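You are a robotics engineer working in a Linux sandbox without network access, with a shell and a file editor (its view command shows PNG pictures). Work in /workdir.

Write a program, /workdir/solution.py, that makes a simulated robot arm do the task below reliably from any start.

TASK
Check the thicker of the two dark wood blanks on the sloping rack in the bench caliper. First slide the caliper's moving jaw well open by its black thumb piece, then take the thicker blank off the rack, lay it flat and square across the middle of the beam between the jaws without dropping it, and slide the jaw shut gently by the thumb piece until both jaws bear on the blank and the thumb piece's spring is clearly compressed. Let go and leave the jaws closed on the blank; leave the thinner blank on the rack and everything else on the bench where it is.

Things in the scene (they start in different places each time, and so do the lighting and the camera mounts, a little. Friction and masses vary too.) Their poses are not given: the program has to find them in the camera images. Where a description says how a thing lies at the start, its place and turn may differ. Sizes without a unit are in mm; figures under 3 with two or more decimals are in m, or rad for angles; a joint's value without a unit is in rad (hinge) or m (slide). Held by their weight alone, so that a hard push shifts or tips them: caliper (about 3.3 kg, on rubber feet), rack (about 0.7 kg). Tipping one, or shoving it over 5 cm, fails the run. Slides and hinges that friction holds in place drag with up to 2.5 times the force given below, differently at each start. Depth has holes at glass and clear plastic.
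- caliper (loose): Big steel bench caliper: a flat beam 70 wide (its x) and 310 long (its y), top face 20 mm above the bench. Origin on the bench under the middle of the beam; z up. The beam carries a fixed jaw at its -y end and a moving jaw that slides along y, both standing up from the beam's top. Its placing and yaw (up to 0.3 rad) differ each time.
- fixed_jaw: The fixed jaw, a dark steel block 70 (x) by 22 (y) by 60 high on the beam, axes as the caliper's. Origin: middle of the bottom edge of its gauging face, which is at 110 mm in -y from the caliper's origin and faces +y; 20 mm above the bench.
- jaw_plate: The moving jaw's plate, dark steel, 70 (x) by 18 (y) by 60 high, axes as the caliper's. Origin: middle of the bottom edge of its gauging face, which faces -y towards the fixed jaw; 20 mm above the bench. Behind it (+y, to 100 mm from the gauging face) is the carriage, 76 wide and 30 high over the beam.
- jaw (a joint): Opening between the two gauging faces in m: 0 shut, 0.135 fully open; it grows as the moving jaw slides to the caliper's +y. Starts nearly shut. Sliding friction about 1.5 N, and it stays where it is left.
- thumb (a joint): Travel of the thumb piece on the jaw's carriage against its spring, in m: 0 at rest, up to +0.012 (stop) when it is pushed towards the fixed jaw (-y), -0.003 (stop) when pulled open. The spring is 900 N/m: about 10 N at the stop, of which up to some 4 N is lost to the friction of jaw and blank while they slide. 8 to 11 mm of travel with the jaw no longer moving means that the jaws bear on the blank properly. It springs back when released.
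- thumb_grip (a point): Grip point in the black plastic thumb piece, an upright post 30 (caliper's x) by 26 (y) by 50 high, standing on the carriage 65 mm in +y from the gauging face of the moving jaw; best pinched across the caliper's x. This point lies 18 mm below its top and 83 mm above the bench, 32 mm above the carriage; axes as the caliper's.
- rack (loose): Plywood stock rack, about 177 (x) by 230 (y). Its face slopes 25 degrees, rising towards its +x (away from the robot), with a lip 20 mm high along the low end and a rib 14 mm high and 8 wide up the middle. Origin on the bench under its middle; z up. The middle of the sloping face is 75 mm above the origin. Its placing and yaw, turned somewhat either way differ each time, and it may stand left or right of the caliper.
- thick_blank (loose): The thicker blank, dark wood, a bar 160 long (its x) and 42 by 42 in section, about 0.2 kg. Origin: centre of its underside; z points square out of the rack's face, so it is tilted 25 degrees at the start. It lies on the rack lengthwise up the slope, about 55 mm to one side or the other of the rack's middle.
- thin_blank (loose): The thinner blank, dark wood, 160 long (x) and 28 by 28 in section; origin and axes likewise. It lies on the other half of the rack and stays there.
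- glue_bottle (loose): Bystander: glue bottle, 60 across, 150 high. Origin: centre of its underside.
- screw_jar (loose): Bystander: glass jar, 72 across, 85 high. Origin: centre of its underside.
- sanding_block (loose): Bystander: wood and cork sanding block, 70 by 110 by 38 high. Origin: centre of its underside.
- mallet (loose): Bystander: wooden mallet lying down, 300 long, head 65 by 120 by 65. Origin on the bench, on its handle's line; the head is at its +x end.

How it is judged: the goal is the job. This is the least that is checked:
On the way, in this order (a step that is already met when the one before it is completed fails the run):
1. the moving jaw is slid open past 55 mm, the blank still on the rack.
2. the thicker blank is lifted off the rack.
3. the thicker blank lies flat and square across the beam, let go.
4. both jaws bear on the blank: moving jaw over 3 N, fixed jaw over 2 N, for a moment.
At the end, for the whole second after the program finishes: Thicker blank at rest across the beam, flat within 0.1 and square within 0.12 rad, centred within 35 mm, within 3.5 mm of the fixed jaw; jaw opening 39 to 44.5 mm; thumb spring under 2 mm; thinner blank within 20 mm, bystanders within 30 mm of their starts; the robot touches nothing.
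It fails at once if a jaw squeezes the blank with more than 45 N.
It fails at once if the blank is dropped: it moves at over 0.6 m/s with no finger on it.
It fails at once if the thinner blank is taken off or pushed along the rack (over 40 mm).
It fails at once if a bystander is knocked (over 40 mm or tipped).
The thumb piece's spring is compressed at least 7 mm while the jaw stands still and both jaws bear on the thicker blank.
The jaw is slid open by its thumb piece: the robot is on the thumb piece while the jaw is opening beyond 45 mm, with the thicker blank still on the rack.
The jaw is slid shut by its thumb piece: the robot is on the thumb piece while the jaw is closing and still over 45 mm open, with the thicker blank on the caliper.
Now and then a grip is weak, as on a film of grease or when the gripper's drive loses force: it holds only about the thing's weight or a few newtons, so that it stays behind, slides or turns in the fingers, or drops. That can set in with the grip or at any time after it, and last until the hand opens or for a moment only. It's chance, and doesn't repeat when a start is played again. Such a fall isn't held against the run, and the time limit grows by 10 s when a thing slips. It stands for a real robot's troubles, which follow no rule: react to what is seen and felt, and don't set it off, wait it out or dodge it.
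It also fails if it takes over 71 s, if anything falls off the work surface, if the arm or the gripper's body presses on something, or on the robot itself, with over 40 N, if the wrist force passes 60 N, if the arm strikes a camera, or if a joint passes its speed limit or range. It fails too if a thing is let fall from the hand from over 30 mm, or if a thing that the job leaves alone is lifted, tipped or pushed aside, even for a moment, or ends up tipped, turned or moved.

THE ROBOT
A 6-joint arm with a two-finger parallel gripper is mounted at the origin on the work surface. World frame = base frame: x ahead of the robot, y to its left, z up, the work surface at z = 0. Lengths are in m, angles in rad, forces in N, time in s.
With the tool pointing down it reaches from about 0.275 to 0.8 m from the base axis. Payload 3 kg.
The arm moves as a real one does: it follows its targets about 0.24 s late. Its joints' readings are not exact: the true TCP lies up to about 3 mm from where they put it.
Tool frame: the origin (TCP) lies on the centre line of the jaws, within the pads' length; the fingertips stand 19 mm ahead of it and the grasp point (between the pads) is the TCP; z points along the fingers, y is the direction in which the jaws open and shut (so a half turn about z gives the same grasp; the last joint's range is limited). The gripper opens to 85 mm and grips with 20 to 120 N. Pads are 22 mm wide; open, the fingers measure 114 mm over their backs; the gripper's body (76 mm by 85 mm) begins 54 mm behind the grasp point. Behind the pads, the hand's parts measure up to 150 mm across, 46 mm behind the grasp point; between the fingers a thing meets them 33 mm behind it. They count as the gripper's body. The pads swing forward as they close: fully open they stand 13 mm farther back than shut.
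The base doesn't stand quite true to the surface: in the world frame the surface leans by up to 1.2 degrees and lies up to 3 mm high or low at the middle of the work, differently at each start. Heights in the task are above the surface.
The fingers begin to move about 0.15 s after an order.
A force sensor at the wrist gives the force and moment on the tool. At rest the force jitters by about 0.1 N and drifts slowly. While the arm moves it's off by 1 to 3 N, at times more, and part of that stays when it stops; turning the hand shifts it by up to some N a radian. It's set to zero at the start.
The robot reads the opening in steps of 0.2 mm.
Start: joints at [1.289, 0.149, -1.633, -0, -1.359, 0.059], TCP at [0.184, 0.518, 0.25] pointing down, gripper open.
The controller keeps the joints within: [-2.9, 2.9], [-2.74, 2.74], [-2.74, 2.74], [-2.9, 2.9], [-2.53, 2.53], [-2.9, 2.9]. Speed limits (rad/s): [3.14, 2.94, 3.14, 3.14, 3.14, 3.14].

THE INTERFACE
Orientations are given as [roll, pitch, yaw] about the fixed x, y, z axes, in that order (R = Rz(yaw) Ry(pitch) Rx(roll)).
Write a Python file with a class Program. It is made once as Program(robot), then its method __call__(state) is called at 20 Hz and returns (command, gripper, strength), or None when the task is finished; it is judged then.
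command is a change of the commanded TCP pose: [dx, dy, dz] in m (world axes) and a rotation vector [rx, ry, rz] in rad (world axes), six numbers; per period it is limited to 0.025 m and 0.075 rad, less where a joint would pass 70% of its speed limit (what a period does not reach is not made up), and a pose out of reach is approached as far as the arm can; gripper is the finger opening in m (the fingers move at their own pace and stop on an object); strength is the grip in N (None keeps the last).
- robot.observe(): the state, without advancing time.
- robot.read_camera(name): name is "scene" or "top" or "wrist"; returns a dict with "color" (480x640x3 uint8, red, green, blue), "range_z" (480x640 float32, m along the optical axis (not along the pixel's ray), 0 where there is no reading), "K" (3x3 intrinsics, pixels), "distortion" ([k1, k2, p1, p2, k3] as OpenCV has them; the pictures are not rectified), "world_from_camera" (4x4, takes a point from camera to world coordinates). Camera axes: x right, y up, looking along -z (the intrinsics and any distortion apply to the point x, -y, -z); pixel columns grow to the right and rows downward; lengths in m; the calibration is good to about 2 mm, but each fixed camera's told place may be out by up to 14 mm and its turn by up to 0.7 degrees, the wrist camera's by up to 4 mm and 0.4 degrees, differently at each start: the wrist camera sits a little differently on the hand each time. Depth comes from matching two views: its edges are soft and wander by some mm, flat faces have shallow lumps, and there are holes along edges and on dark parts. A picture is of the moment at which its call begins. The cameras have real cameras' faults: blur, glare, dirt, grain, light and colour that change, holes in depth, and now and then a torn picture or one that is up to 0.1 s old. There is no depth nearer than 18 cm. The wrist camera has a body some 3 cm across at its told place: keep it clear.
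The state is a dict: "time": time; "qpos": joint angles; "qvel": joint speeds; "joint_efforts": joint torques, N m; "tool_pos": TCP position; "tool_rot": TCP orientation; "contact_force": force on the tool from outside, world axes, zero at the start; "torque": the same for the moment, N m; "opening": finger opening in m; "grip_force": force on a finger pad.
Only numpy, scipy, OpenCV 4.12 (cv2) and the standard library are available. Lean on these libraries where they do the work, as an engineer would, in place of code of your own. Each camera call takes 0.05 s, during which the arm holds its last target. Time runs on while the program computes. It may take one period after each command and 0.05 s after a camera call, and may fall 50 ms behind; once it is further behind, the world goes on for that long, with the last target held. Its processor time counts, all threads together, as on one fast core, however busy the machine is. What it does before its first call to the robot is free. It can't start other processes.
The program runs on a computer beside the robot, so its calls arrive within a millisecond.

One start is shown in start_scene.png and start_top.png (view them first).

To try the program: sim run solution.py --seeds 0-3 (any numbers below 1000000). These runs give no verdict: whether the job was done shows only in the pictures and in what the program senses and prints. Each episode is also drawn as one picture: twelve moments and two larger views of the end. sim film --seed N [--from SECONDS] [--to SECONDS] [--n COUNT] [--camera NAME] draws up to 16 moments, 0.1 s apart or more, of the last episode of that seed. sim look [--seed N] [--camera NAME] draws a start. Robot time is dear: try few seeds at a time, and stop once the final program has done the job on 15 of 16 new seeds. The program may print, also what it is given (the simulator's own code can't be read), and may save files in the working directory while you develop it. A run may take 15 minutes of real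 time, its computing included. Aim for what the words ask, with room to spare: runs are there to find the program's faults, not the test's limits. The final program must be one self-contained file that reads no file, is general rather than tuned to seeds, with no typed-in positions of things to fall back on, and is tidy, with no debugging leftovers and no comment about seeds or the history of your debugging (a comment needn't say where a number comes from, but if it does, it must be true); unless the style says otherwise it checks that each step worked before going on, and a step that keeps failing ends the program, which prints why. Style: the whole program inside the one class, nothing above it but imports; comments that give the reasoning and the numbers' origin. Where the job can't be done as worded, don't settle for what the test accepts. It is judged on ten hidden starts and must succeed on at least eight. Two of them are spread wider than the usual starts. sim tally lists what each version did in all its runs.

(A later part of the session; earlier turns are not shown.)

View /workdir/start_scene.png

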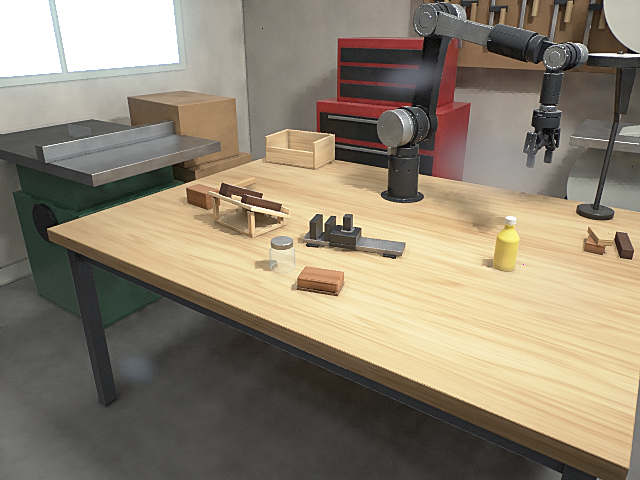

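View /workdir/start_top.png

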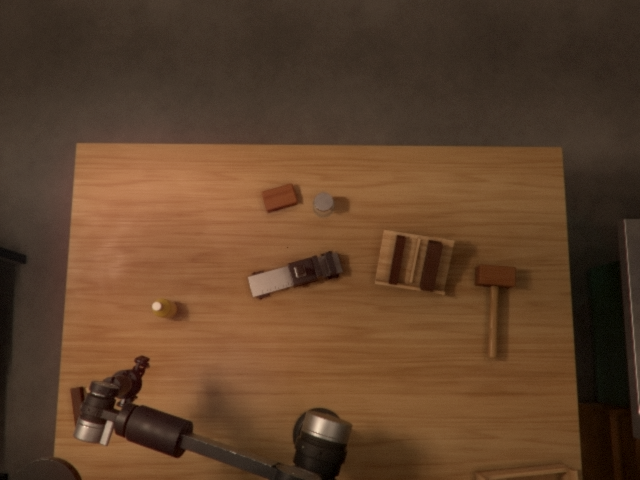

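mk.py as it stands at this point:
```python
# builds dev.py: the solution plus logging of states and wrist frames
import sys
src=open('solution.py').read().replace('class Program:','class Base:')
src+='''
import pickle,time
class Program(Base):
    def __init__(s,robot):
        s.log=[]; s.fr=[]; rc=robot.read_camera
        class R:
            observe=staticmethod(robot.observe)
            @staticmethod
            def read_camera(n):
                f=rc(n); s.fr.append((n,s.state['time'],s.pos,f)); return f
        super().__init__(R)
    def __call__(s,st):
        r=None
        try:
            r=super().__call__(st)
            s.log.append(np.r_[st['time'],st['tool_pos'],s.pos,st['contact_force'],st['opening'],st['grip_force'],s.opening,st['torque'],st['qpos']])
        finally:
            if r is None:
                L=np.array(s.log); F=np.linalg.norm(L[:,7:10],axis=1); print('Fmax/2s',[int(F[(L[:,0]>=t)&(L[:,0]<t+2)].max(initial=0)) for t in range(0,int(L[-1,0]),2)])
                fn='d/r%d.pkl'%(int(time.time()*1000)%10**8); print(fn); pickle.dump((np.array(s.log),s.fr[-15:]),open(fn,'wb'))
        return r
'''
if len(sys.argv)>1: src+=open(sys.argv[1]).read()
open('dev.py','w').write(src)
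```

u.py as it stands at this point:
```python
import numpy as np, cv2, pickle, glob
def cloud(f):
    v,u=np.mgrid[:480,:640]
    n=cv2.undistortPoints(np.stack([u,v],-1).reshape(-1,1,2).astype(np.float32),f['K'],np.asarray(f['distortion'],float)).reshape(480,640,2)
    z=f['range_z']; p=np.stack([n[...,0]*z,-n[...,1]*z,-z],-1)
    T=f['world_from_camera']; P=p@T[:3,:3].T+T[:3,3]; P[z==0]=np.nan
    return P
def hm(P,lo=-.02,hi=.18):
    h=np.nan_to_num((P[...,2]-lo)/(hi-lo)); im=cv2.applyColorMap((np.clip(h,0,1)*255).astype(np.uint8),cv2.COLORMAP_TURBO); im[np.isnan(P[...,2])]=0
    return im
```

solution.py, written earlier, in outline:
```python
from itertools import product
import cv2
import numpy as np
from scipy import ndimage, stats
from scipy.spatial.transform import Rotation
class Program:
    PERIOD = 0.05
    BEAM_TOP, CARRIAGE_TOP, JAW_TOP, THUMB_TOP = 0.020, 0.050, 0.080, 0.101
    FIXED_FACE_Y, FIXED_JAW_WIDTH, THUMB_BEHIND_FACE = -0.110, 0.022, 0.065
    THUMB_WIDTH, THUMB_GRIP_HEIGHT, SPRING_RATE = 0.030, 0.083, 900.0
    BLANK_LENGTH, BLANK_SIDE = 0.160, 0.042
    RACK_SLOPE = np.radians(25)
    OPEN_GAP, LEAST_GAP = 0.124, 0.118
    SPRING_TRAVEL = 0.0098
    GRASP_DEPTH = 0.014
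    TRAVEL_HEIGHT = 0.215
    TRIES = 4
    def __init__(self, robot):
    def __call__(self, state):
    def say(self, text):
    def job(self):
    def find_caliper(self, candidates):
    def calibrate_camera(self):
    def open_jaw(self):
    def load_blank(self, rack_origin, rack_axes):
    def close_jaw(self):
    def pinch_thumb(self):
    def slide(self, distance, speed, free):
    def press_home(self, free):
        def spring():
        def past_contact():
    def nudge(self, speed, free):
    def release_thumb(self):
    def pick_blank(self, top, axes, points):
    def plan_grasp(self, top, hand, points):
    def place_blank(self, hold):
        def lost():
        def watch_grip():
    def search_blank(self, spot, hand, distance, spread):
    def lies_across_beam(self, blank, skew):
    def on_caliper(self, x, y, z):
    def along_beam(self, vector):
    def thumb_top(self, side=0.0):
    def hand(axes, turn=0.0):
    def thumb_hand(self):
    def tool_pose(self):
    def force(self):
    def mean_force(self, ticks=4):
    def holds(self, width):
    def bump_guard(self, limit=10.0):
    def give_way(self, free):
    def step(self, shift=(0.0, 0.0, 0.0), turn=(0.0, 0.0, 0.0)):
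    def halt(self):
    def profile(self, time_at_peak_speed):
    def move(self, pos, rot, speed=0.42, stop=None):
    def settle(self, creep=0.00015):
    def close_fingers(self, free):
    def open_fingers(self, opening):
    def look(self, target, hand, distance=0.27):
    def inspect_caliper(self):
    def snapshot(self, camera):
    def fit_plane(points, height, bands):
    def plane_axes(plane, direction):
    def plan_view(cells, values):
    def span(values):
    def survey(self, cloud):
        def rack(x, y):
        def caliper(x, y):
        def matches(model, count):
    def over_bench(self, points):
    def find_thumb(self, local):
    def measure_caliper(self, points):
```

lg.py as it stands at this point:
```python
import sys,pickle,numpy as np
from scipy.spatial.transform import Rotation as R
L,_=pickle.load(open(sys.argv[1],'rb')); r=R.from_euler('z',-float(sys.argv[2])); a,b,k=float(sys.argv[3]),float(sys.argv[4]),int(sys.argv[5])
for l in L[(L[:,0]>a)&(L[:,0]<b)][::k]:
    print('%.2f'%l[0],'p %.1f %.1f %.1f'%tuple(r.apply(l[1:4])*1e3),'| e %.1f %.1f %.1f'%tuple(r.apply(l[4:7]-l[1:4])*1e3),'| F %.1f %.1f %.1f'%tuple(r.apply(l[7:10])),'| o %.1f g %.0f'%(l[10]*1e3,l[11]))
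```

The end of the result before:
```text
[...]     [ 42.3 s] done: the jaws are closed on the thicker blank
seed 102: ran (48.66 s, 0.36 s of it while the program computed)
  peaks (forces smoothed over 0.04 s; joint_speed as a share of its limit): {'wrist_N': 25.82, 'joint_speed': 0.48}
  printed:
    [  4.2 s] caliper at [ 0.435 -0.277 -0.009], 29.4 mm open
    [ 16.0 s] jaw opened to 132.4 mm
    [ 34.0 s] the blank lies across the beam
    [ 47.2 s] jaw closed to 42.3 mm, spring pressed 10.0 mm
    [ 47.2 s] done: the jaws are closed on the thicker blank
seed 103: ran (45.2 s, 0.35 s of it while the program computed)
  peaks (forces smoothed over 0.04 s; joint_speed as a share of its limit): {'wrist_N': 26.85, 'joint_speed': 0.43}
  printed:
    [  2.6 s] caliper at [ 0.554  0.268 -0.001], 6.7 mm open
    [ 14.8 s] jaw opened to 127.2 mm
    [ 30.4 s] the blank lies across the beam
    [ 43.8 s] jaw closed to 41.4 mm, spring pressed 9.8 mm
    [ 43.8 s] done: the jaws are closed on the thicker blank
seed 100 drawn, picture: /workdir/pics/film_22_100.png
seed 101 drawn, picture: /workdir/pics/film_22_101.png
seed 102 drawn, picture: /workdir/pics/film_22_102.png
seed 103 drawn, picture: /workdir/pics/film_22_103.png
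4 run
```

```bash
cd /workdir; sim film --seed 100 --from 36.5 --to 42 --n 12 --camera wrist; ls -t pics | head -1 | xargs -I{} cp pics/{} a.png
```

View /workdir/a.png

```text
picture: /workdir/pics/part_0_100.png
```

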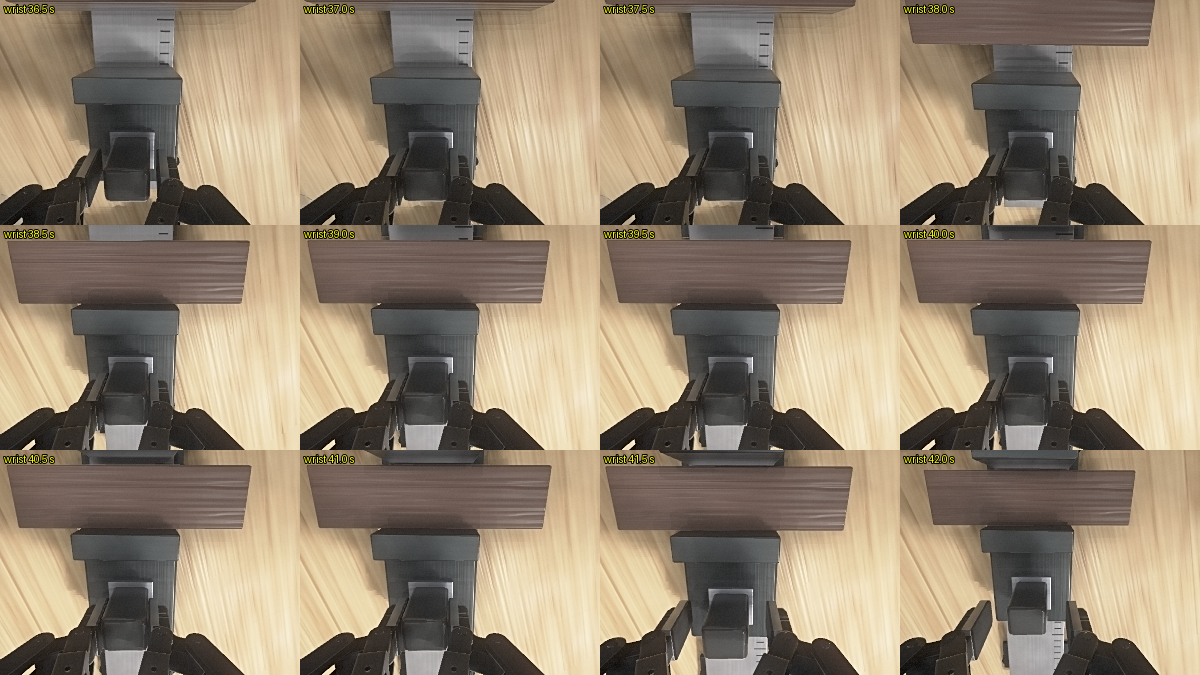

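```bash
cd /workdir; cat > inj.py <<'E'

_P=Program
class Program(_P):
    def measure_caliper(s,p):
        r=super().measure_caliper(p); print('  meas',r,s.gap,s.origin.round(4),s.axes.as_euler('xyz').round(3)); return r
E
python3 mk.py inj.py; sim run dev.py --seeds 100 | tee o.txt; f=$(grep -o 'd/r.*pkl' o.txt); y=$(grep meas o.txt | head -1 | sed 's/ *\]$//' | awk '{print $NF}'); python3 lg.py $f $y 36.4 42.5 3
```

```text
seed 100: ran (19.36 s, 0.26 s of it while the program computed)
  peaks (forces smoothed over 0.04 s; joint_speed as a share of its limit): {'wrist_N': 24.72, 'joint_speed': 0.46}
  printed:
      meas True 0.016344273361817194 [ 0.5675 -0.1937  0.0033] [-0.001  0.004 -0.274]
    [  4.0 s] caliper at [ 0.567 -0.194  0.003], 16.3 mm open
      meas False 0.016344273361817194 [ 0.5694 -0.1934  0.0033] [-0.001  0.004 -0.274]
      meas False 0.016344273361817194 [ 0.5694 -0.1934  0.0033] [-0.001  0.004 -0.274]
      meas False 0.016344273361817194 [ 0.5694 -0.1934  0.0033] [-0.001  0.004 -0.274]
    [ 17.9 s] giving up: the caliper could not be measured
    Fmax/2s [2, 2, 2, 2, 29, 25, 21, 2, 2]
    d/r15811432.pkl
seed 100 drawn, picture: /workdir/pics/film_23_100.png
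1 run
```

```bash
cd /workdir; python3 -c "
from u import *
L,fr=pickle.load(open('d/r15811432.pkl','rb'))
cv2.imwrite('a.png',np.vstack([np.hstack([f[3]['color'][...,::-1],hm(cloud(f[3]))]) for f in fr[-9::3]]))
"
```

View /workdir/a.png

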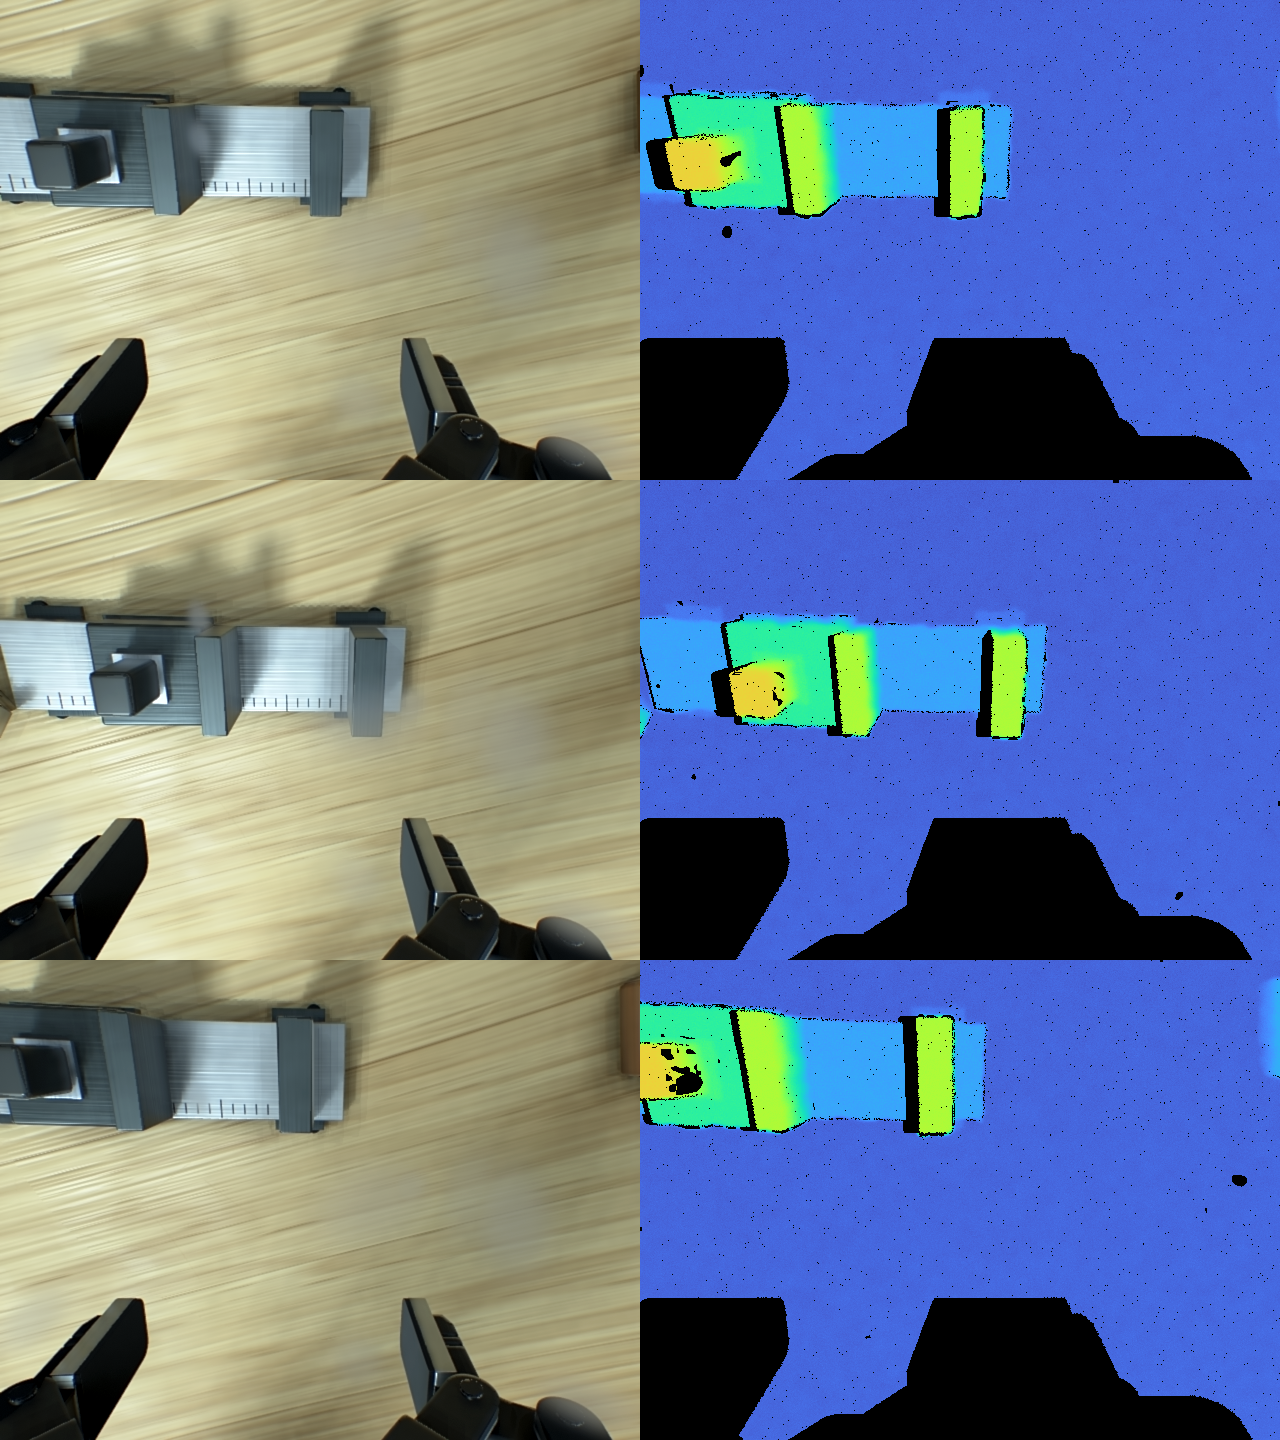

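```bash
cd /workdir; cat > t2.py <<'E'
from u import *
import solution,sys
from scipy.spatial.transform import Rotation
class R:
    def __init__(s,fs): s.fs=fs; s.i=0
    def read_camera(s,n): s.i+=1; return s.fs[s.i%len(s.fs)]
p=solution.Program.__new__(solution.Program); p.camera_error=np.zeros(3)
L,fr=pickle.load(open('d/r15811432.pkl','rb'))
def tr(f,e,a):
    if f.f_code.co_name in('measure_caliper','find_thumb'):
        if e=='return': print(f.f_code.co_name,f.f_lineno,a,{k:f.f_locals.get(k) for k in('middle','size','lean')},len(f.f_locals.get('middles',[])))
        return tr
ims=[]
for i in range(1+3,len(fr),3) if len(fr)>15 else range(0,15,3):
    p.origin=np.array([.5675,-.1937,.0033]); p.axes=Rotation.from_euler('z',-.274); p.robot=R([f[3] for f in fr[i:i+3]])
    P=p.snapshot('')[0]; l=p.over_bench(P)[0]; l=l[abs(l[:,0])<.012]
    im=np.zeros((260,800,3),np.uint8); im[(250-l[:,2]*2000).astype(int).clip(0,259),(400+l[:,1]*2000).astype(int).clip(0,799)]=255; ims.append(im)
    sys.settrace(tr); p.measure_caliper(P); sys.settrace(None)
cv2.imwrite('a.png',np.vstack(ims))
E
python3 t2.py
```

View /workdir/a.png

```text
find_thumb 589 [-4.52774922e-05 -2.84217640e-02] {'middle': array([-4.52774922e-05, -2.84217640e-02]), 'size': array([0.02915992, 0.0243591 ]), 'lean': None} 0
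measure_caliper 629 True {'middle': np.float64(-0.09235138937318288), 'size': np.float64(0.020767999073341998), 'lean': np.float64(-0.00024420813007959216)} 47
find_thumb 589 [ 0.00090425 -0.02641487] {'middle': array([ 0.00090425, -0.02641487]), 'size': array([0.02828309, 0.02455367]), 'lean': None} 0
measure_caliper 624 False {'middle': np.float64(-0.08751555487827223), 'size': np.float64(0.009749690847884875), 'lean': np.float64(-0.002647797997353421)} 45
find_thumb 589 [0.00040348 0.08268421] {'middle': array([0.00040348, 0.08268421]), 'size': array([0.027997  , 0.02494187]), 'lean': None} 0
measure_caliper 624 False {'middle': np.float64(-0.16444456945250235), 'size': np.float64(0.011386346102311214), 'lean': np.float64(0.005611034178483819)} 36
find_thumb 589 [0.00067541 0.08295153] {'middle': array([0.00067541, 0.08295153]), 'size': array([0.02819951, 0.02441366]), 'lean': None} 0
measure_caliper 624 False {'middle': np.float64(-0.1647365971973434), 'size': np.float64(0.011643990696760522), 'lean': np.float64(0.008956784910346353)} 37
find_thumb 590 None {'middle': array([-8.10848805e-05,  7.77669924e-02]), 'size': array([0.02687097, 0.01609585]), 'lean': None} 0
measure_caliper 597 False {'middle': None, 'size': None, 'lean': None} 0
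```

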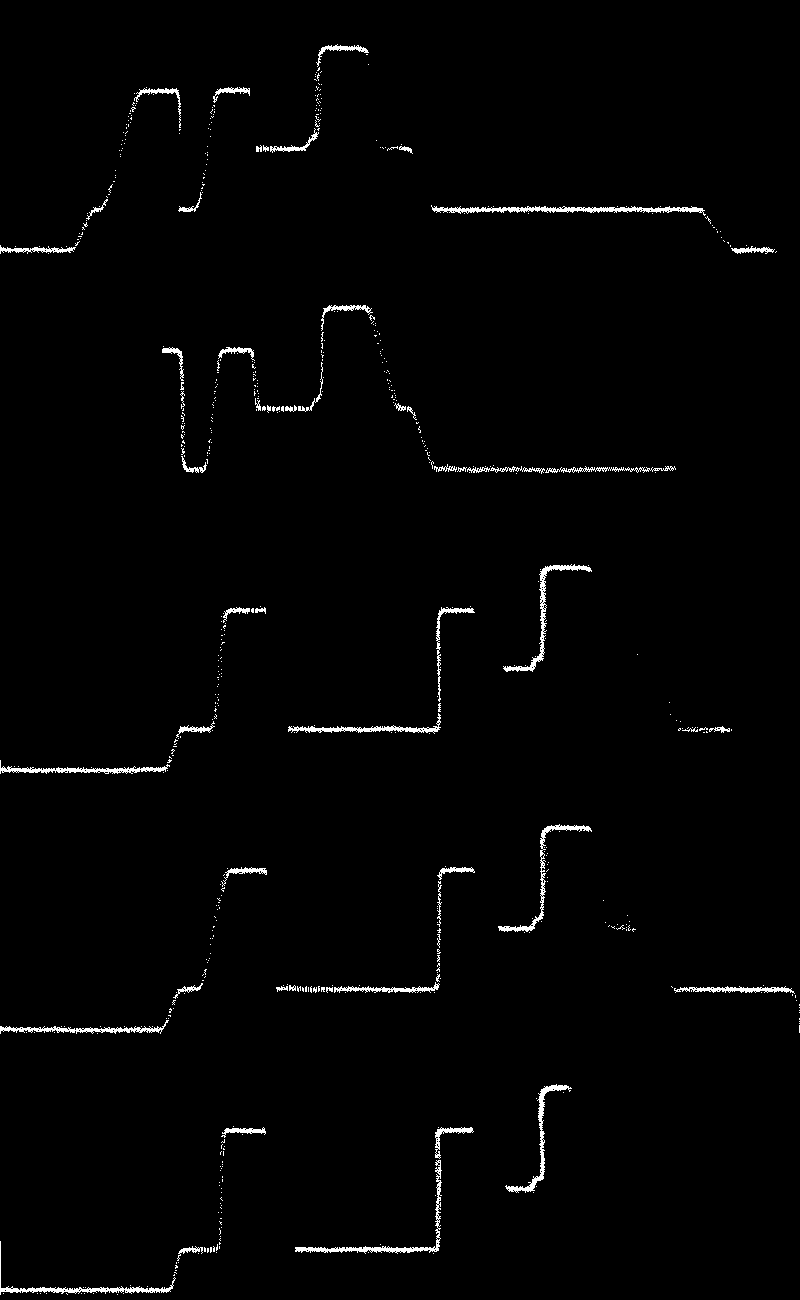

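```bash
cd /workdir; sed -i "s/'| o %.1f g %.0f'%(l\[10\]\*1e3,l\[11\]))/'| o %.1f g %.0f'%(l[10]*1e3,l[11]),'| T %.2f %.2f %.2f'%tuple(r.apply(l[13:16])))/" lg.py; python3 lg.py d/r15811432.pkl -0.274 8.9 13 2; echo; python3 lg.py d/r15439691.pkl -0.28 8.9 13 2;  echo; python3 lg.py d/r15439691.pkl -0.28 46 52.5 3
```

```text
8.91 p 600.9 -60.7 87.0 | e -0.1 -0.1 -0.7 | F -0.6 1.1 0.1 | o 56.0 g 0 | T 0.01 0.01 0.01
9.01 p 600.9 -60.7 87.0 | e -0.1 -0.1 -0.6 | F -0.6 1.1 0.2 | o 56.0 g 0 | T 0.01 -0.00 -0.00
9.11 p 600.9 -60.7 87.0 | e -0.1 -0.0 -0.6 | F -0.6 1.1 0.1 | o 42.8 g 0 | T 0.00 0.00 -0.00
9.21 p 600.3 -60.7 87.1 | e 0.4 0.0 -0.4 | F -15.8 0.4 24.9 | o 29.7 g 26 | T -0.07 3.08 -0.03
9.31 p 600.3 -60.7 87.1 | e 0.3 -0.0 0.2 | F -9.4 1.0 22.8 | o 29.7 g 25 | T -0.03 1.73 -0.01
9.41 p 600.3 -60.7 87.1 | e 0.2 -0.0 0.7 | F -9.6 1.2 22.9 | o 29.7 g 25 | T -0.03 1.74 -0.02
9.51 p 600.3 -60.7 87.1 | e 0.1 -0.0 1.3 | F -9.7 1.3 22.9 | o 29.7 g 25 | T -0.03 1.74 -0.03
9.61 p 600.3 -60.7 87.1 | e 0.1 0.3 3.1 | F -9.7 1.3 22.9 | o 29.7 g 25 | T -0.02 1.73 -0.01
9.71 p 600.3 -60.7 87.1 | e 0.0 2.4 3.7 | F -9.7 1.1 22.9 | o 29.7 g 25 | T -0.01 1.73 -0.02
9.81 p 600.3 -60.7 87.1 | e -0.1 5.9 4.3 | F -9.7 1.2 23.0 | o 29.7 g 25 | T -0.03 1.73 -0.01
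9.91 p 600.2 -60.7 87.1 | e -0.1 11.1 4.8 | F -6.9 1.2 21.7 | o 29.7 g 25 | T -0.01 1.10 -0.00
10.01 p 600.2 -60.7 87.1 | e -0.1 17.9 5.3 | F -6.6 1.1 20.7 | o 29.7 g 25 | T -0.02 1.08 0.11
10.11 p 600.2 -58.7 87.3 | e -0.1 22.9 5.2 | F -4.0 -1.9 8.2 | o 29.7 g 24 | T -0.43 0.46 0.25
10.21 p 600.1 -54.1 87.3 | e -0.1 25.3 5.2 | F -1.8 -2.8 3.3 | o 29.7 g 23 | T -0.73 -0.07 0.30
10.31 p 600.0 -47.4 87.4 | e 0.1 25.5 5.0 | F 1.2 -2.7 -8.5 | o 29.7 g 22 | T -0.67 -0.84 0.30
10.41 p 599.5 -38.9 87.6 | e 0.5 24.0 4.5 | F 2.7 -2.2 -15.9 | o 29.7 g 22 | T -0.59 -0.88 0.12
10.51 p 599.4 -31.3 87.5 | e 0.7 23.5 4.3 | F 3.5 -3.3 -15.7 | o 29.7 g 22 | T -0.60 -0.91 0.07
10.61 p 599.4 -24.2 87.5 | e 0.8 23.4 4.1 | F 3.3 -2.5 -14.5 | o 29.7 g 22 | T -0.60 -1.03 0.06
10.71 p 599.4 -17.3 87.4 | e 0.7 23.5 3.9 | F 3.0 -2.8 -13.7 | o 29.7 g 22 | T -0.60 -0.97 0.05
10.81 p 599.4 -10.3 87.4 | e 0.7 23.5 3.8 | F 2.6 -2.7 -11.3 | o 29.7 g 22 | T -0.60 -0.87 0.05
10.91 p 599.4 -3.2 87.4 | e 0.7 23.4 3.7 | F 1.8 -2.7 -11.7 | o 29.7 g 22 | T -0.61 -0.72 0.07
11.01 p 599.0 4.7 87.5 | e 1.1 22.4 3.0 | F 1.3 -2.7 -22.6 | o 29.7 g 22 | T -0.55 -0.57 0.04
11.11 p 598.2 12.8 88.0 | e 1.9 21.4 1.9 | F -1.3 -2.0 -23.0 | o 29.7 g 22 | T -0.40 -0.25 0.07
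11.21 p 598.1 20.5 88.5 | e 2.1 20.7 0.8 | F -1.2 -2.0 -23.9 | o 29.7 g 22 | T -0.28 -0.18 -0.01
11.31 p 597.8 27.9 88.5 | e 2.3 19.1 0.1 | F -0.8 -1.7 -23.6 | o 29.7 g 22 | T -0.27 -0.15 0.01
11.41 p 597.4 35.0 88.5 | e 2.7 16.3 -0.5 | F -1.1 -2.1 -23.4 | o 29.7 g 22 | T -0.18 -0.17 0.02
11.51 p 597.0 41.4 88.5 | e 3.1 12.8 -1.1 | F -1.0 -1.1 -23.9 | o 29.7 g 22 | T -0.16 -0.17 0.03
11.61 p 597.7 46.9 89.4 | e 2.4 8.8 -2.7 | F -2.0 -2.4 -24.0 | o 29.7 g 22 | T -0.22 0.07 -0.09
11.71 p 598.8 51.3 90.7 | e 1.2 4.5 -3.9 | F -1.7 -1.1 -23.8 | o 29.7 g 22 | T -0.10 0.13 -0.12
11.81 p 599.3 53.9 90.7 | e 0.8 1.8 -3.9 | F -1.5 -1.5 -23.0 | o 29.7 g 22 | T -0.22 0.11 -0.08
11.91 p 599.4 55.1 89.2 | e 0.6 0.6 -2.4 | F -1.7 -2.1 -22.6 | o 29.7 g 22 | T -0.58 0.22 -0.08
12.01 p 599.6 55.5 88.2 | e 0.5 0.2 -1.5 | F -2.1 -1.9 -21.3 | o 29.7 g 22 | T -0.75 0.27 -0.09
12.11 p 599.8 55.7 87.8 | e 0.3 0.0 -1.1 | F -2.1 -2.2 -20.6 | o 29.7 g 22 | T -0.78 0.33 -0.13
12.21 p 599.9 55.9 87.6 | e 0.2 -0.1 -0.9 | F -2.4 -2.1 -20.5 | o 29.7 g 22 | T -0.76 0.37 -0.14
12.31 p 600.0 55.9 87.5 | e 0.1 -0.2 -0.8 | F -2.9 -1.9 -19.3 | o 29.7 g 22 | T -0.73 0.46 -0.14
12.41 p 601.2 56.3 88.3 | e -1.1 -0.6 -1.6 | F -1.2 1.0 -0.9 | o 35.5 g 0 | T 0.01 0.04 0.01
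12.51 p 603.4 56.9 90.0 | e -3.3 -1.2 -3.2 | F -0.7 1.1 -0.1 | o 50.4 g 0 | T 0.01 0.00 -0.00
12.61 p 603.5 57.0 90.0 | e -3.4 -1.3 -3.3 | F -0.7 1.1 0.0 | o 56.0 g 0 | T 0.01 0.00 -0.00
12.71 p 603.5 57.0 90.0 | e -3.4 -1.3 -3.3 | F -0.7 1.0 0.0 | o 56.0 g 0 | T 0.01 0.00 -0.00
12.81 p 603.5 57.0 90.0 | e -3.4 -1.3 2.4 | F -0.7 1.0 0.1 | o 56.0 g 0 | T 0.01 0.01 -0.00
12.91 p 603.5 57.0 90.0 | e -3.4 -1.3 17.4 | F -0.7 1.0 -0.0 | o 56.0 g 0 | T 0.01 0.00 -0.00

8.92 p 481.5 -164.6 81.2 | e -0.0 -0.0 -0.7 | F -0.2 0.7 0.2 | o 56.0 g 0 | T 0.01 0.01 0.00
9.02 p 481.5 -164.6 81.2 | e -0.0 -0.0 -0.6 | F -0.2 0.7 -0.0 | o 50.2 g 0 | T -0.01 0.00 0.00
9.12 p 481.5 -164.6 81.2 | e 0.0 -0.1 -0.6 | F -0.3 0.6 0.1 | o 35.3 g 0 | T 0.01 -0.00 -0.00
9.22 p 480.6 -164.7 81.2 | e 0.5 0.1 0.1 | F -13.7 1.0 25.5 | o 29.7 g 26 | T -0.05 2.54 -0.12
9.32 p 480.6 -164.8 81.2 | e 0.3 0.2 0.8 | F -13.1 1.1 25.2 | o 29.7 g 26 | T -0.04 2.38 -0.10
9.42 p 480.6 -164.8 81.2 | e 0.2 0.2 1.5 | F -12.8 1.2 25.2 | o 29.7 g 26 | T -0.01 2.34 -0.09
9.52 p 480.6 -164.9 81.2 | e 0.1 0.3 3.3 | F -12.6 1.3 25.1 | o 29.7 g 26 | T -0.02 2.28 -0.10
9.62 p 480.6 -164.9 81.2 | e 0.0 1.5 4.0 | F -12.4 1.2 25.0 | o 29.7 g 26 | T -0.01 2.24 -0.09
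9.72 p 480.5 -164.9 81.2 | e -0.0 4.3 4.6 | F -8.8 1.3 23.3 | o 29.7 g 26 | T -0.01 1.49 -0.08
9.82 p 480.5 -164.8 81.3 | e -0.0 8.6 4.9 | F -6.4 1.1 15.6 | o 29.7 g 25 | T -0.01 1.02 -0.06
9.92 p 480.2 -164.7 81.5 | e 0.2 14.5 4.7 | F 3.4 0.6 0.9 | o 29.7 g 24 | T 0.01 -1.02 -0.00
10.02 p 479.8 -162.8 81.8 | e 0.7 19.6 4.2 | F 8.4 -1.6 -14.2 | o 29.7 g 22 | T -0.34 -1.77 0.09
10.12 p 479.3 -158.3 81.7 | e 1.3 22.1 4.0 | F 7.5 -2.5 -13.5 | o 29.7 g 23 | T -0.60 -1.58 0.08
10.22 p 479.1 -152.5 81.7 | e 1.6 23.3 3.8 | F 8.3 -2.9 -14.3 | o 29.7 g 23 | T -0.63 -1.76 0.09
10.32 p 479.0 -145.9 81.6 | e 1.8 23.7 3.6 | F 8.3 -2.9 -13.3 | o 29.7 g 23 | T -0.63 -1.76 0.09
10.42 p 478.9 -139.0 81.6 | e 1.9 23.8 3.4 | F 7.6 -2.5 -12.0 | o 29.7 g 23 | T -0.65 -1.85 0.10
10.52 p 478.9 -132.0 81.6 | e 2.0 23.8 3.3 | F 8.8 -2.2 -11.6 | o 29.7 g 23 | T -0.68 -1.95 0.09
10.62 p 479.0 -125.0 81.5 | e 2.0 23.8 3.3 | F 6.0 -2.8 -7.9 | o 29.7 g 23 | T -0.67 -1.54 0.10
10.72 p 479.1 -118.0 81.4 | e 1.9 23.8 3.2 | F 5.4 -2.7 -7.3 | o 29.7 g 23 | T -0.68 -1.39 0.10
10.82 p 479.1 -111.0 81.4 | e 1.9 23.8 3.2 | F 4.4 -2.5 -5.6 | o 29.7 g 24 | T -0.70 -1.26 0.11
10.92 p 479.2 -103.9 81.3 | e 1.8 23.7 3.1 | F 4.0 -2.8 -4.9 | o 29.7 g 24 | T -0.69 -1.14 0.11
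11.02 p 479.2 -96.9 81.3 | e 1.8 23.7 3.1 | F 3.6 -2.9 -4.1 | o 29.7 g 24 | T -0.71 -1.07 0.13
11.12 p 479.3 -89.8 81.3 | e 1.8 23.6 3.1 | F 3.4 -3.2 -4.5 | o 29.7 g 24 | T -0.73 -1.02 0.13
11.22 p 479.3 -82.3 81.3 | e 1.8 22.4 3.0 | F 4.1 -2.8 -6.3 | o 29.7 g 23 | T -0.69 -1.10 0.11
11.32 p 479.3 -75.2 81.2 | e 1.7 19.8 3.0 | F 4.0 -2.7 -6.3 | o 29.7 g 23 | T -0.68 -1.07 0.12
11.42 p 479.4 -68.5 81.2 | e 1.7 16.3 2.9 | F 2.9 -3.0 -6.3 | o 29.7 g 23 | T -0.70 -1.04 0.11
11.52 p 479.4 -62.5 81.2 | e 1.7 12.1 2.8 | F 4.1 -2.3 -9.2 | o 29.7 g 23 | T -0.65 -1.14 0.09
11.62 p 479.4 -58.0 81.2 | e 1.7 7.6 2.8 | F 4.1 -2.2 -8.9 | o 29.7 g 23 | T -0.65 -1.10 0.06
11.72 p 479.4 -55.0 81.2 | e 1.7 4.6 2.8 | F 4.2 -2.6 -8.8 | o 29.7 g 23 | T -0.65 -1.05 0.07
11.82 p 479.2 -52.9 81.2 | e 1.9 2.4 2.8 | F 3.5 -2.6 -15.3 | o 29.7 g 22 | T -0.64 -0.89 0.06
11.92 p 479.0 -51.7 81.4 | e 2.1 1.2 2.6 | F 0.9 -2.4 -18.8 | o 29.7 g 22 | T -0.56 -0.43 0.05
12.02 p 479.3 -51.1 82.1 | e 1.8 0.6 1.9 | F -0.9 -2.2 -19.1 | o 29.7 g 22 | T -0.40 0.03 -0.06
12.12 p 479.6 -50.5 82.7 | e 1.5 0.0 1.3 | F -1.0 -2.1 -19.3 | o 29.7 g 22 | T -0.29 0.09 -0.15
12.22 p 479.8 -50.2 83.1 | e 1.3 -0.3 0.9 | F -1.1 -3.4 -20.3 | o 29.7 g 22 | T -0.42 0.10 -0.21
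12.32 p 479.9 -50.3 83.4 | e 1.2 -0.2 0.7 | F -1.3 -3.0 -20.5 | o 29.7 g 22 | T -0.30 0.18 -0.25
12.42 p 479.9 -50.3 83.5 | e 1.2 -0.2 0.6 | F -1.4 -3.4 -20.7 | o 29.7 g 22 | T -0.33 0.22 -0.27
12.52 p 479.9 -50.2 83.5 | e 1.1 -0.2 0.5 | F -1.4 -3.5 -20.8 | o 29.7 g 22 | T -0.35 0.22 -0.29
12.62 p 480.6 -50.1 84.6 | e 0.5 -0.4 -0.6 | F -0.3 0.5 -0.0 | o 43.0 g 0 | T -0.00 0.01 0.00
12.72 p 480.8 -49.9 85.0 | e 0.3 -0.6 -1.0 | F 0.0 0.7 0.0 | o 55.6 g 0 | T -0.00 -0.01 -0.00
12.82 p 480.8 -49.9 85.0 | e 0.3 -0.6 -1.0 | F -0.0 0.7 -0.1 | o 56.0 g 0 | T 0.01 0.00 0.01
12.92 p 481.3 -49.9 85.4 | e -0.2 -0.6 0.1 | F -0.4 0.6 -0.1 | o 56.0 g 0 | T 0.00 0.00 0.01

46.02 p 480.8 -53.1 80.6 | e -0.1 -0.2 -0.6 | F -0.3 0.5 0.0 | o 50.2 g 0 | T -0.00 0.01 0.01
46.17 p 480.4 -53.2 80.6 | e 0.2 -0.2 -0.3 | F -18.5 0.7 22.6 | o 29.7 g 27 | T -0.04 3.67 -0.12
46.33 p 480.2 -53.1 80.5 | e 0.0 -0.2 0.6 | F -14.3 0.8 22.4 | o 29.7 g 27 | T -0.02 2.68 -0.11
46.48 p 480.2 -53.2 80.6 | e -0.3 -0.2 1.4 | F -14.3 0.7 22.5 | o 29.7 g 27 | T -0.02 2.68 -0.11
46.62 p 480.2 -53.2 80.6 | e -0.4 -1.4 3.5 | F -12.8 0.7 21.9 | o 29.7 g 27 | T -0.04 2.42 -0.10
46.77 p 480.1 -53.1 80.6 | e -0.5 -6.2 4.2 | F -7.5 0.8 19.5 | o 29.7 g 26 | T -0.03 1.30 -0.08
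46.92 p 480.0 -53.1 80.6 | e -0.5 -13.6 4.8 | F -4.3 0.7 17.8 | o 29.7 g 26 | T -0.04 0.57 -0.14
47.08 p 479.8 -56.0 80.7 | e -0.3 -18.2 5.2 | F 2.7 3.6 15.9 | o 29.7 g 26 | T 0.54 -0.86 -0.30
47.23 p 479.5 -62.3 80.9 | e 0.1 -19.5 5.2 | F 12.5 4.3 2.3 | o 29.7 g 25 | T 0.60 -2.65 -0.29
47.38 p 478.7 -69.4 81.0 | e 1.0 -19.8 5.1 | F 7.3 3.3 -6.2 | o 29.7 g 24 | T 0.66 -1.71 -0.17
47.52 p 477.8 -76.8 81.1 | e 2.0 -19.9 4.8 | F 3.0 4.6 -15.1 | o 29.7 g 23 | T 0.67 -0.92 -0.05
47.67 p 476.2 -85.0 81.6 | e 3.5 -19.3 3.8 | F 0.3 3.9 -20.4 | o 29.7 g 22 | T 0.78 -0.54 0.19
47.83 p 477.4 -95.1 83.5 | e 2.3 -16.6 1.2 | F -1.4 4.0 -20.4 | o 29.7 g 22 | T 0.89 -0.05 0.03
47.98 p 478.3 -104.4 84.3 | e 1.3 -14.8 -0.5 | F -2.2 4.4 -21.8 | o 29.7 g 22 | T 0.91 0.26 -0.08
48.12 p 478.7 -112.7 84.3 | e 1.0 -14.1 -1.3 | F -1.9 4.6 -23.6 | o 29.7 g 22 | T 0.96 0.21 -0.12
48.27 p 478.7 -120.4 83.9 | e 0.9 -13.9 -1.8 | F -2.1 4.3 -23.2 | o 29.7 g 22 | T 0.89 0.23 -0.15
48.42 p 478.7 -127.4 83.2 | e 0.9 -14.3 -1.9 | F -1.8 4.6 -22.7 | o 29.7 g 22 | T 0.71 0.23 -0.13
48.58 p 478.6 -134.9 82.6 | e 1.0 -13.0 -2.1 | F -1.6 4.1 -22.7 | o 29.7 g 22 | T 0.51 0.10 -0.13
48.73 p 478.9 -142.1 81.7 | e 0.7 -9.6 -2.0 | F -2.8 3.8 -21.9 | o 29.7 g 22 | T 0.30 0.39 -0.21
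48.88 p 478.9 -147.9 81.6 | e 0.5 -5.3 -2.1 | F -9.8 3.9 -7.8 | o 29.7 g 24 | T 0.27 1.74 -0.21
49.02 p 479.0 -151.6 81.5 | e 0.4 -2.7 -2.1 | F -12.2 4.2 -2.3 | o 29.7 g 25 | T 0.24 2.28 -0.19
49.17 p 478.9 -153.6 81.5 | e 0.2 -1.8 -2.0 | F -11.8 5.0 -1.5 | o 29.7 g 25 | T 0.40 2.22 -0.20
49.33 p 478.9 -154.9 81.5 | e 0.1 -1.4 -2.1 | F -10.9 6.1 -1.8 | o 29.7 g 25 | T 0.63 1.98 -0.20
49.48 p 478.8 -155.8 81.6 | e -0.0 -1.0 -2.1 | F -9.3 7.2 -3.0 | o 29.7 g 24 | T 0.77 1.69 -0.20
49.62 p 478.8 -156.5 81.6 | e -0.1 -0.7 -2.1 | F -8.0 7.7 -4.2 | o 29.7 g 24 | T 0.90 1.41 -0.23
49.77 p 478.7 -157.0 81.6 | e -0.1 -0.5 -2.2 | F -6.8 8.0 -5.2 | o 29.7 g 24 | T 0.97 1.17 -0.23
49.92 p 478.7 -157.3 81.6 | e -0.2 -0.5 -2.2 | F -5.8 8.3 -5.9 | o 29.7 g 24 | T 1.05 0.98 -0.23
50.08 p 478.7 -157.6 81.6 | e -0.2 -0.5 -2.3 | F -5.1 8.6 -6.0 | o 29.7 g 24 | T 1.09 0.86 -0.22
50.23 p 478.7 -157.9 81.6 | e -0.2 -0.3 -2.3 | F -4.8 8.7 -5.9 | o 29.7 g 24 | T 1.12 0.81 -0.24
50.38 p 478.7 -158.1 81.6 | e -0.2 -0.1 -2.3 | F -4.7 8.9 -5.7 | o 29.7 g 24 | T 1.16 0.79 -0.24
50.52 p 478.7 -158.2 81.6 | e -0.2 -0.0 -2.3 | F -4.7 9.1 -5.6 | o 29.7 g 24 | T 1.19 0.78 -0.23
50.67 p 478.7 -158.3 81.6 | e -0.2 0.0 -2.3 | F -4.8 9.1 -5.7 | o 29.7 g 24 | T 1.18 0.79 -0.22
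50.83 p 478.7 -158.2 81.6 | e -0.2 0.0 -2.3 | F -4.8 9.1 -5.6 | o 29.7 g 24 | T 1.18 0.79 -0.24
50.98 p 478.7 -158.3 81.6 | e -0.2 1.8 -2.4 | F -4.8 9.0 -5.7 | o 29.7 g 24 | T 1.19 0.77 -0.23
51.12 p 478.7 -158.3 81.6 | e -0.3 3.7 -2.4 | F -6.8 9.2 -4.7 | o 29.7 g 24 | T 1.20 1.20 -0.24
51.27 p 478.7 -158.3 81.6 | e -0.4 5.4 -2.5 | F -6.7 9.1 -4.7 | o 29.7 g 24 | T 1.19 1.20 -0.25
51.42 p 478.7 -158.3 81.6 | e -0.4 7.2 -2.5 | F -6.7 9.1 -4.8 | o 29.7 g 24 | T 1.19 1.16 -0.10
51.58 p 478.8 -157.9 81.6 | e -0.6 8.7 -2.5 | F -9.3 8.6 -3.6 | o 29.7 g 24 | T 1.09 1.66 0.01
51.73 p 479.2 -156.5 81.6 | e -1.3 9.1 -2.6 | F -10.3 7.3 -3.7 | o 29.7 g 24 | T 0.82 1.84 -0.00
51.88 p 479.7 -155.1 81.6 | e -1.9 8.8 -2.6 | F -12.1 5.8 -3.3 | o 29.7 g 25 | T 0.55 2.23 -0.00
52.02 p 479.8 -153.6 81.4 | e -2.0 7.4 -2.4 | F -15.5 4.6 11.8 | o 29.7 g 26 | T 0.28 2.88 -0.01
52.17 p 482.3 -152.7 81.5 | e -4.5 6.5 -2.5 | F 0.1 0.8 0.0 | o 50.4 g 0 | T -0.00 -0.01 -0.01
52.33 p 479.9 -149.4 80.5 | e -2.1 3.1 -1.5 | F -0.6 0.8 0.2 | o 56.0 g 0 | T 0.01 0.01 -0.01
52.48 p 479.0 -147.4 80.1 | e -1.2 1.1 4.6 | F -0.3 0.7 -0.1 | o 56.0 g 0 | T 0.01 0.01 0.01
```

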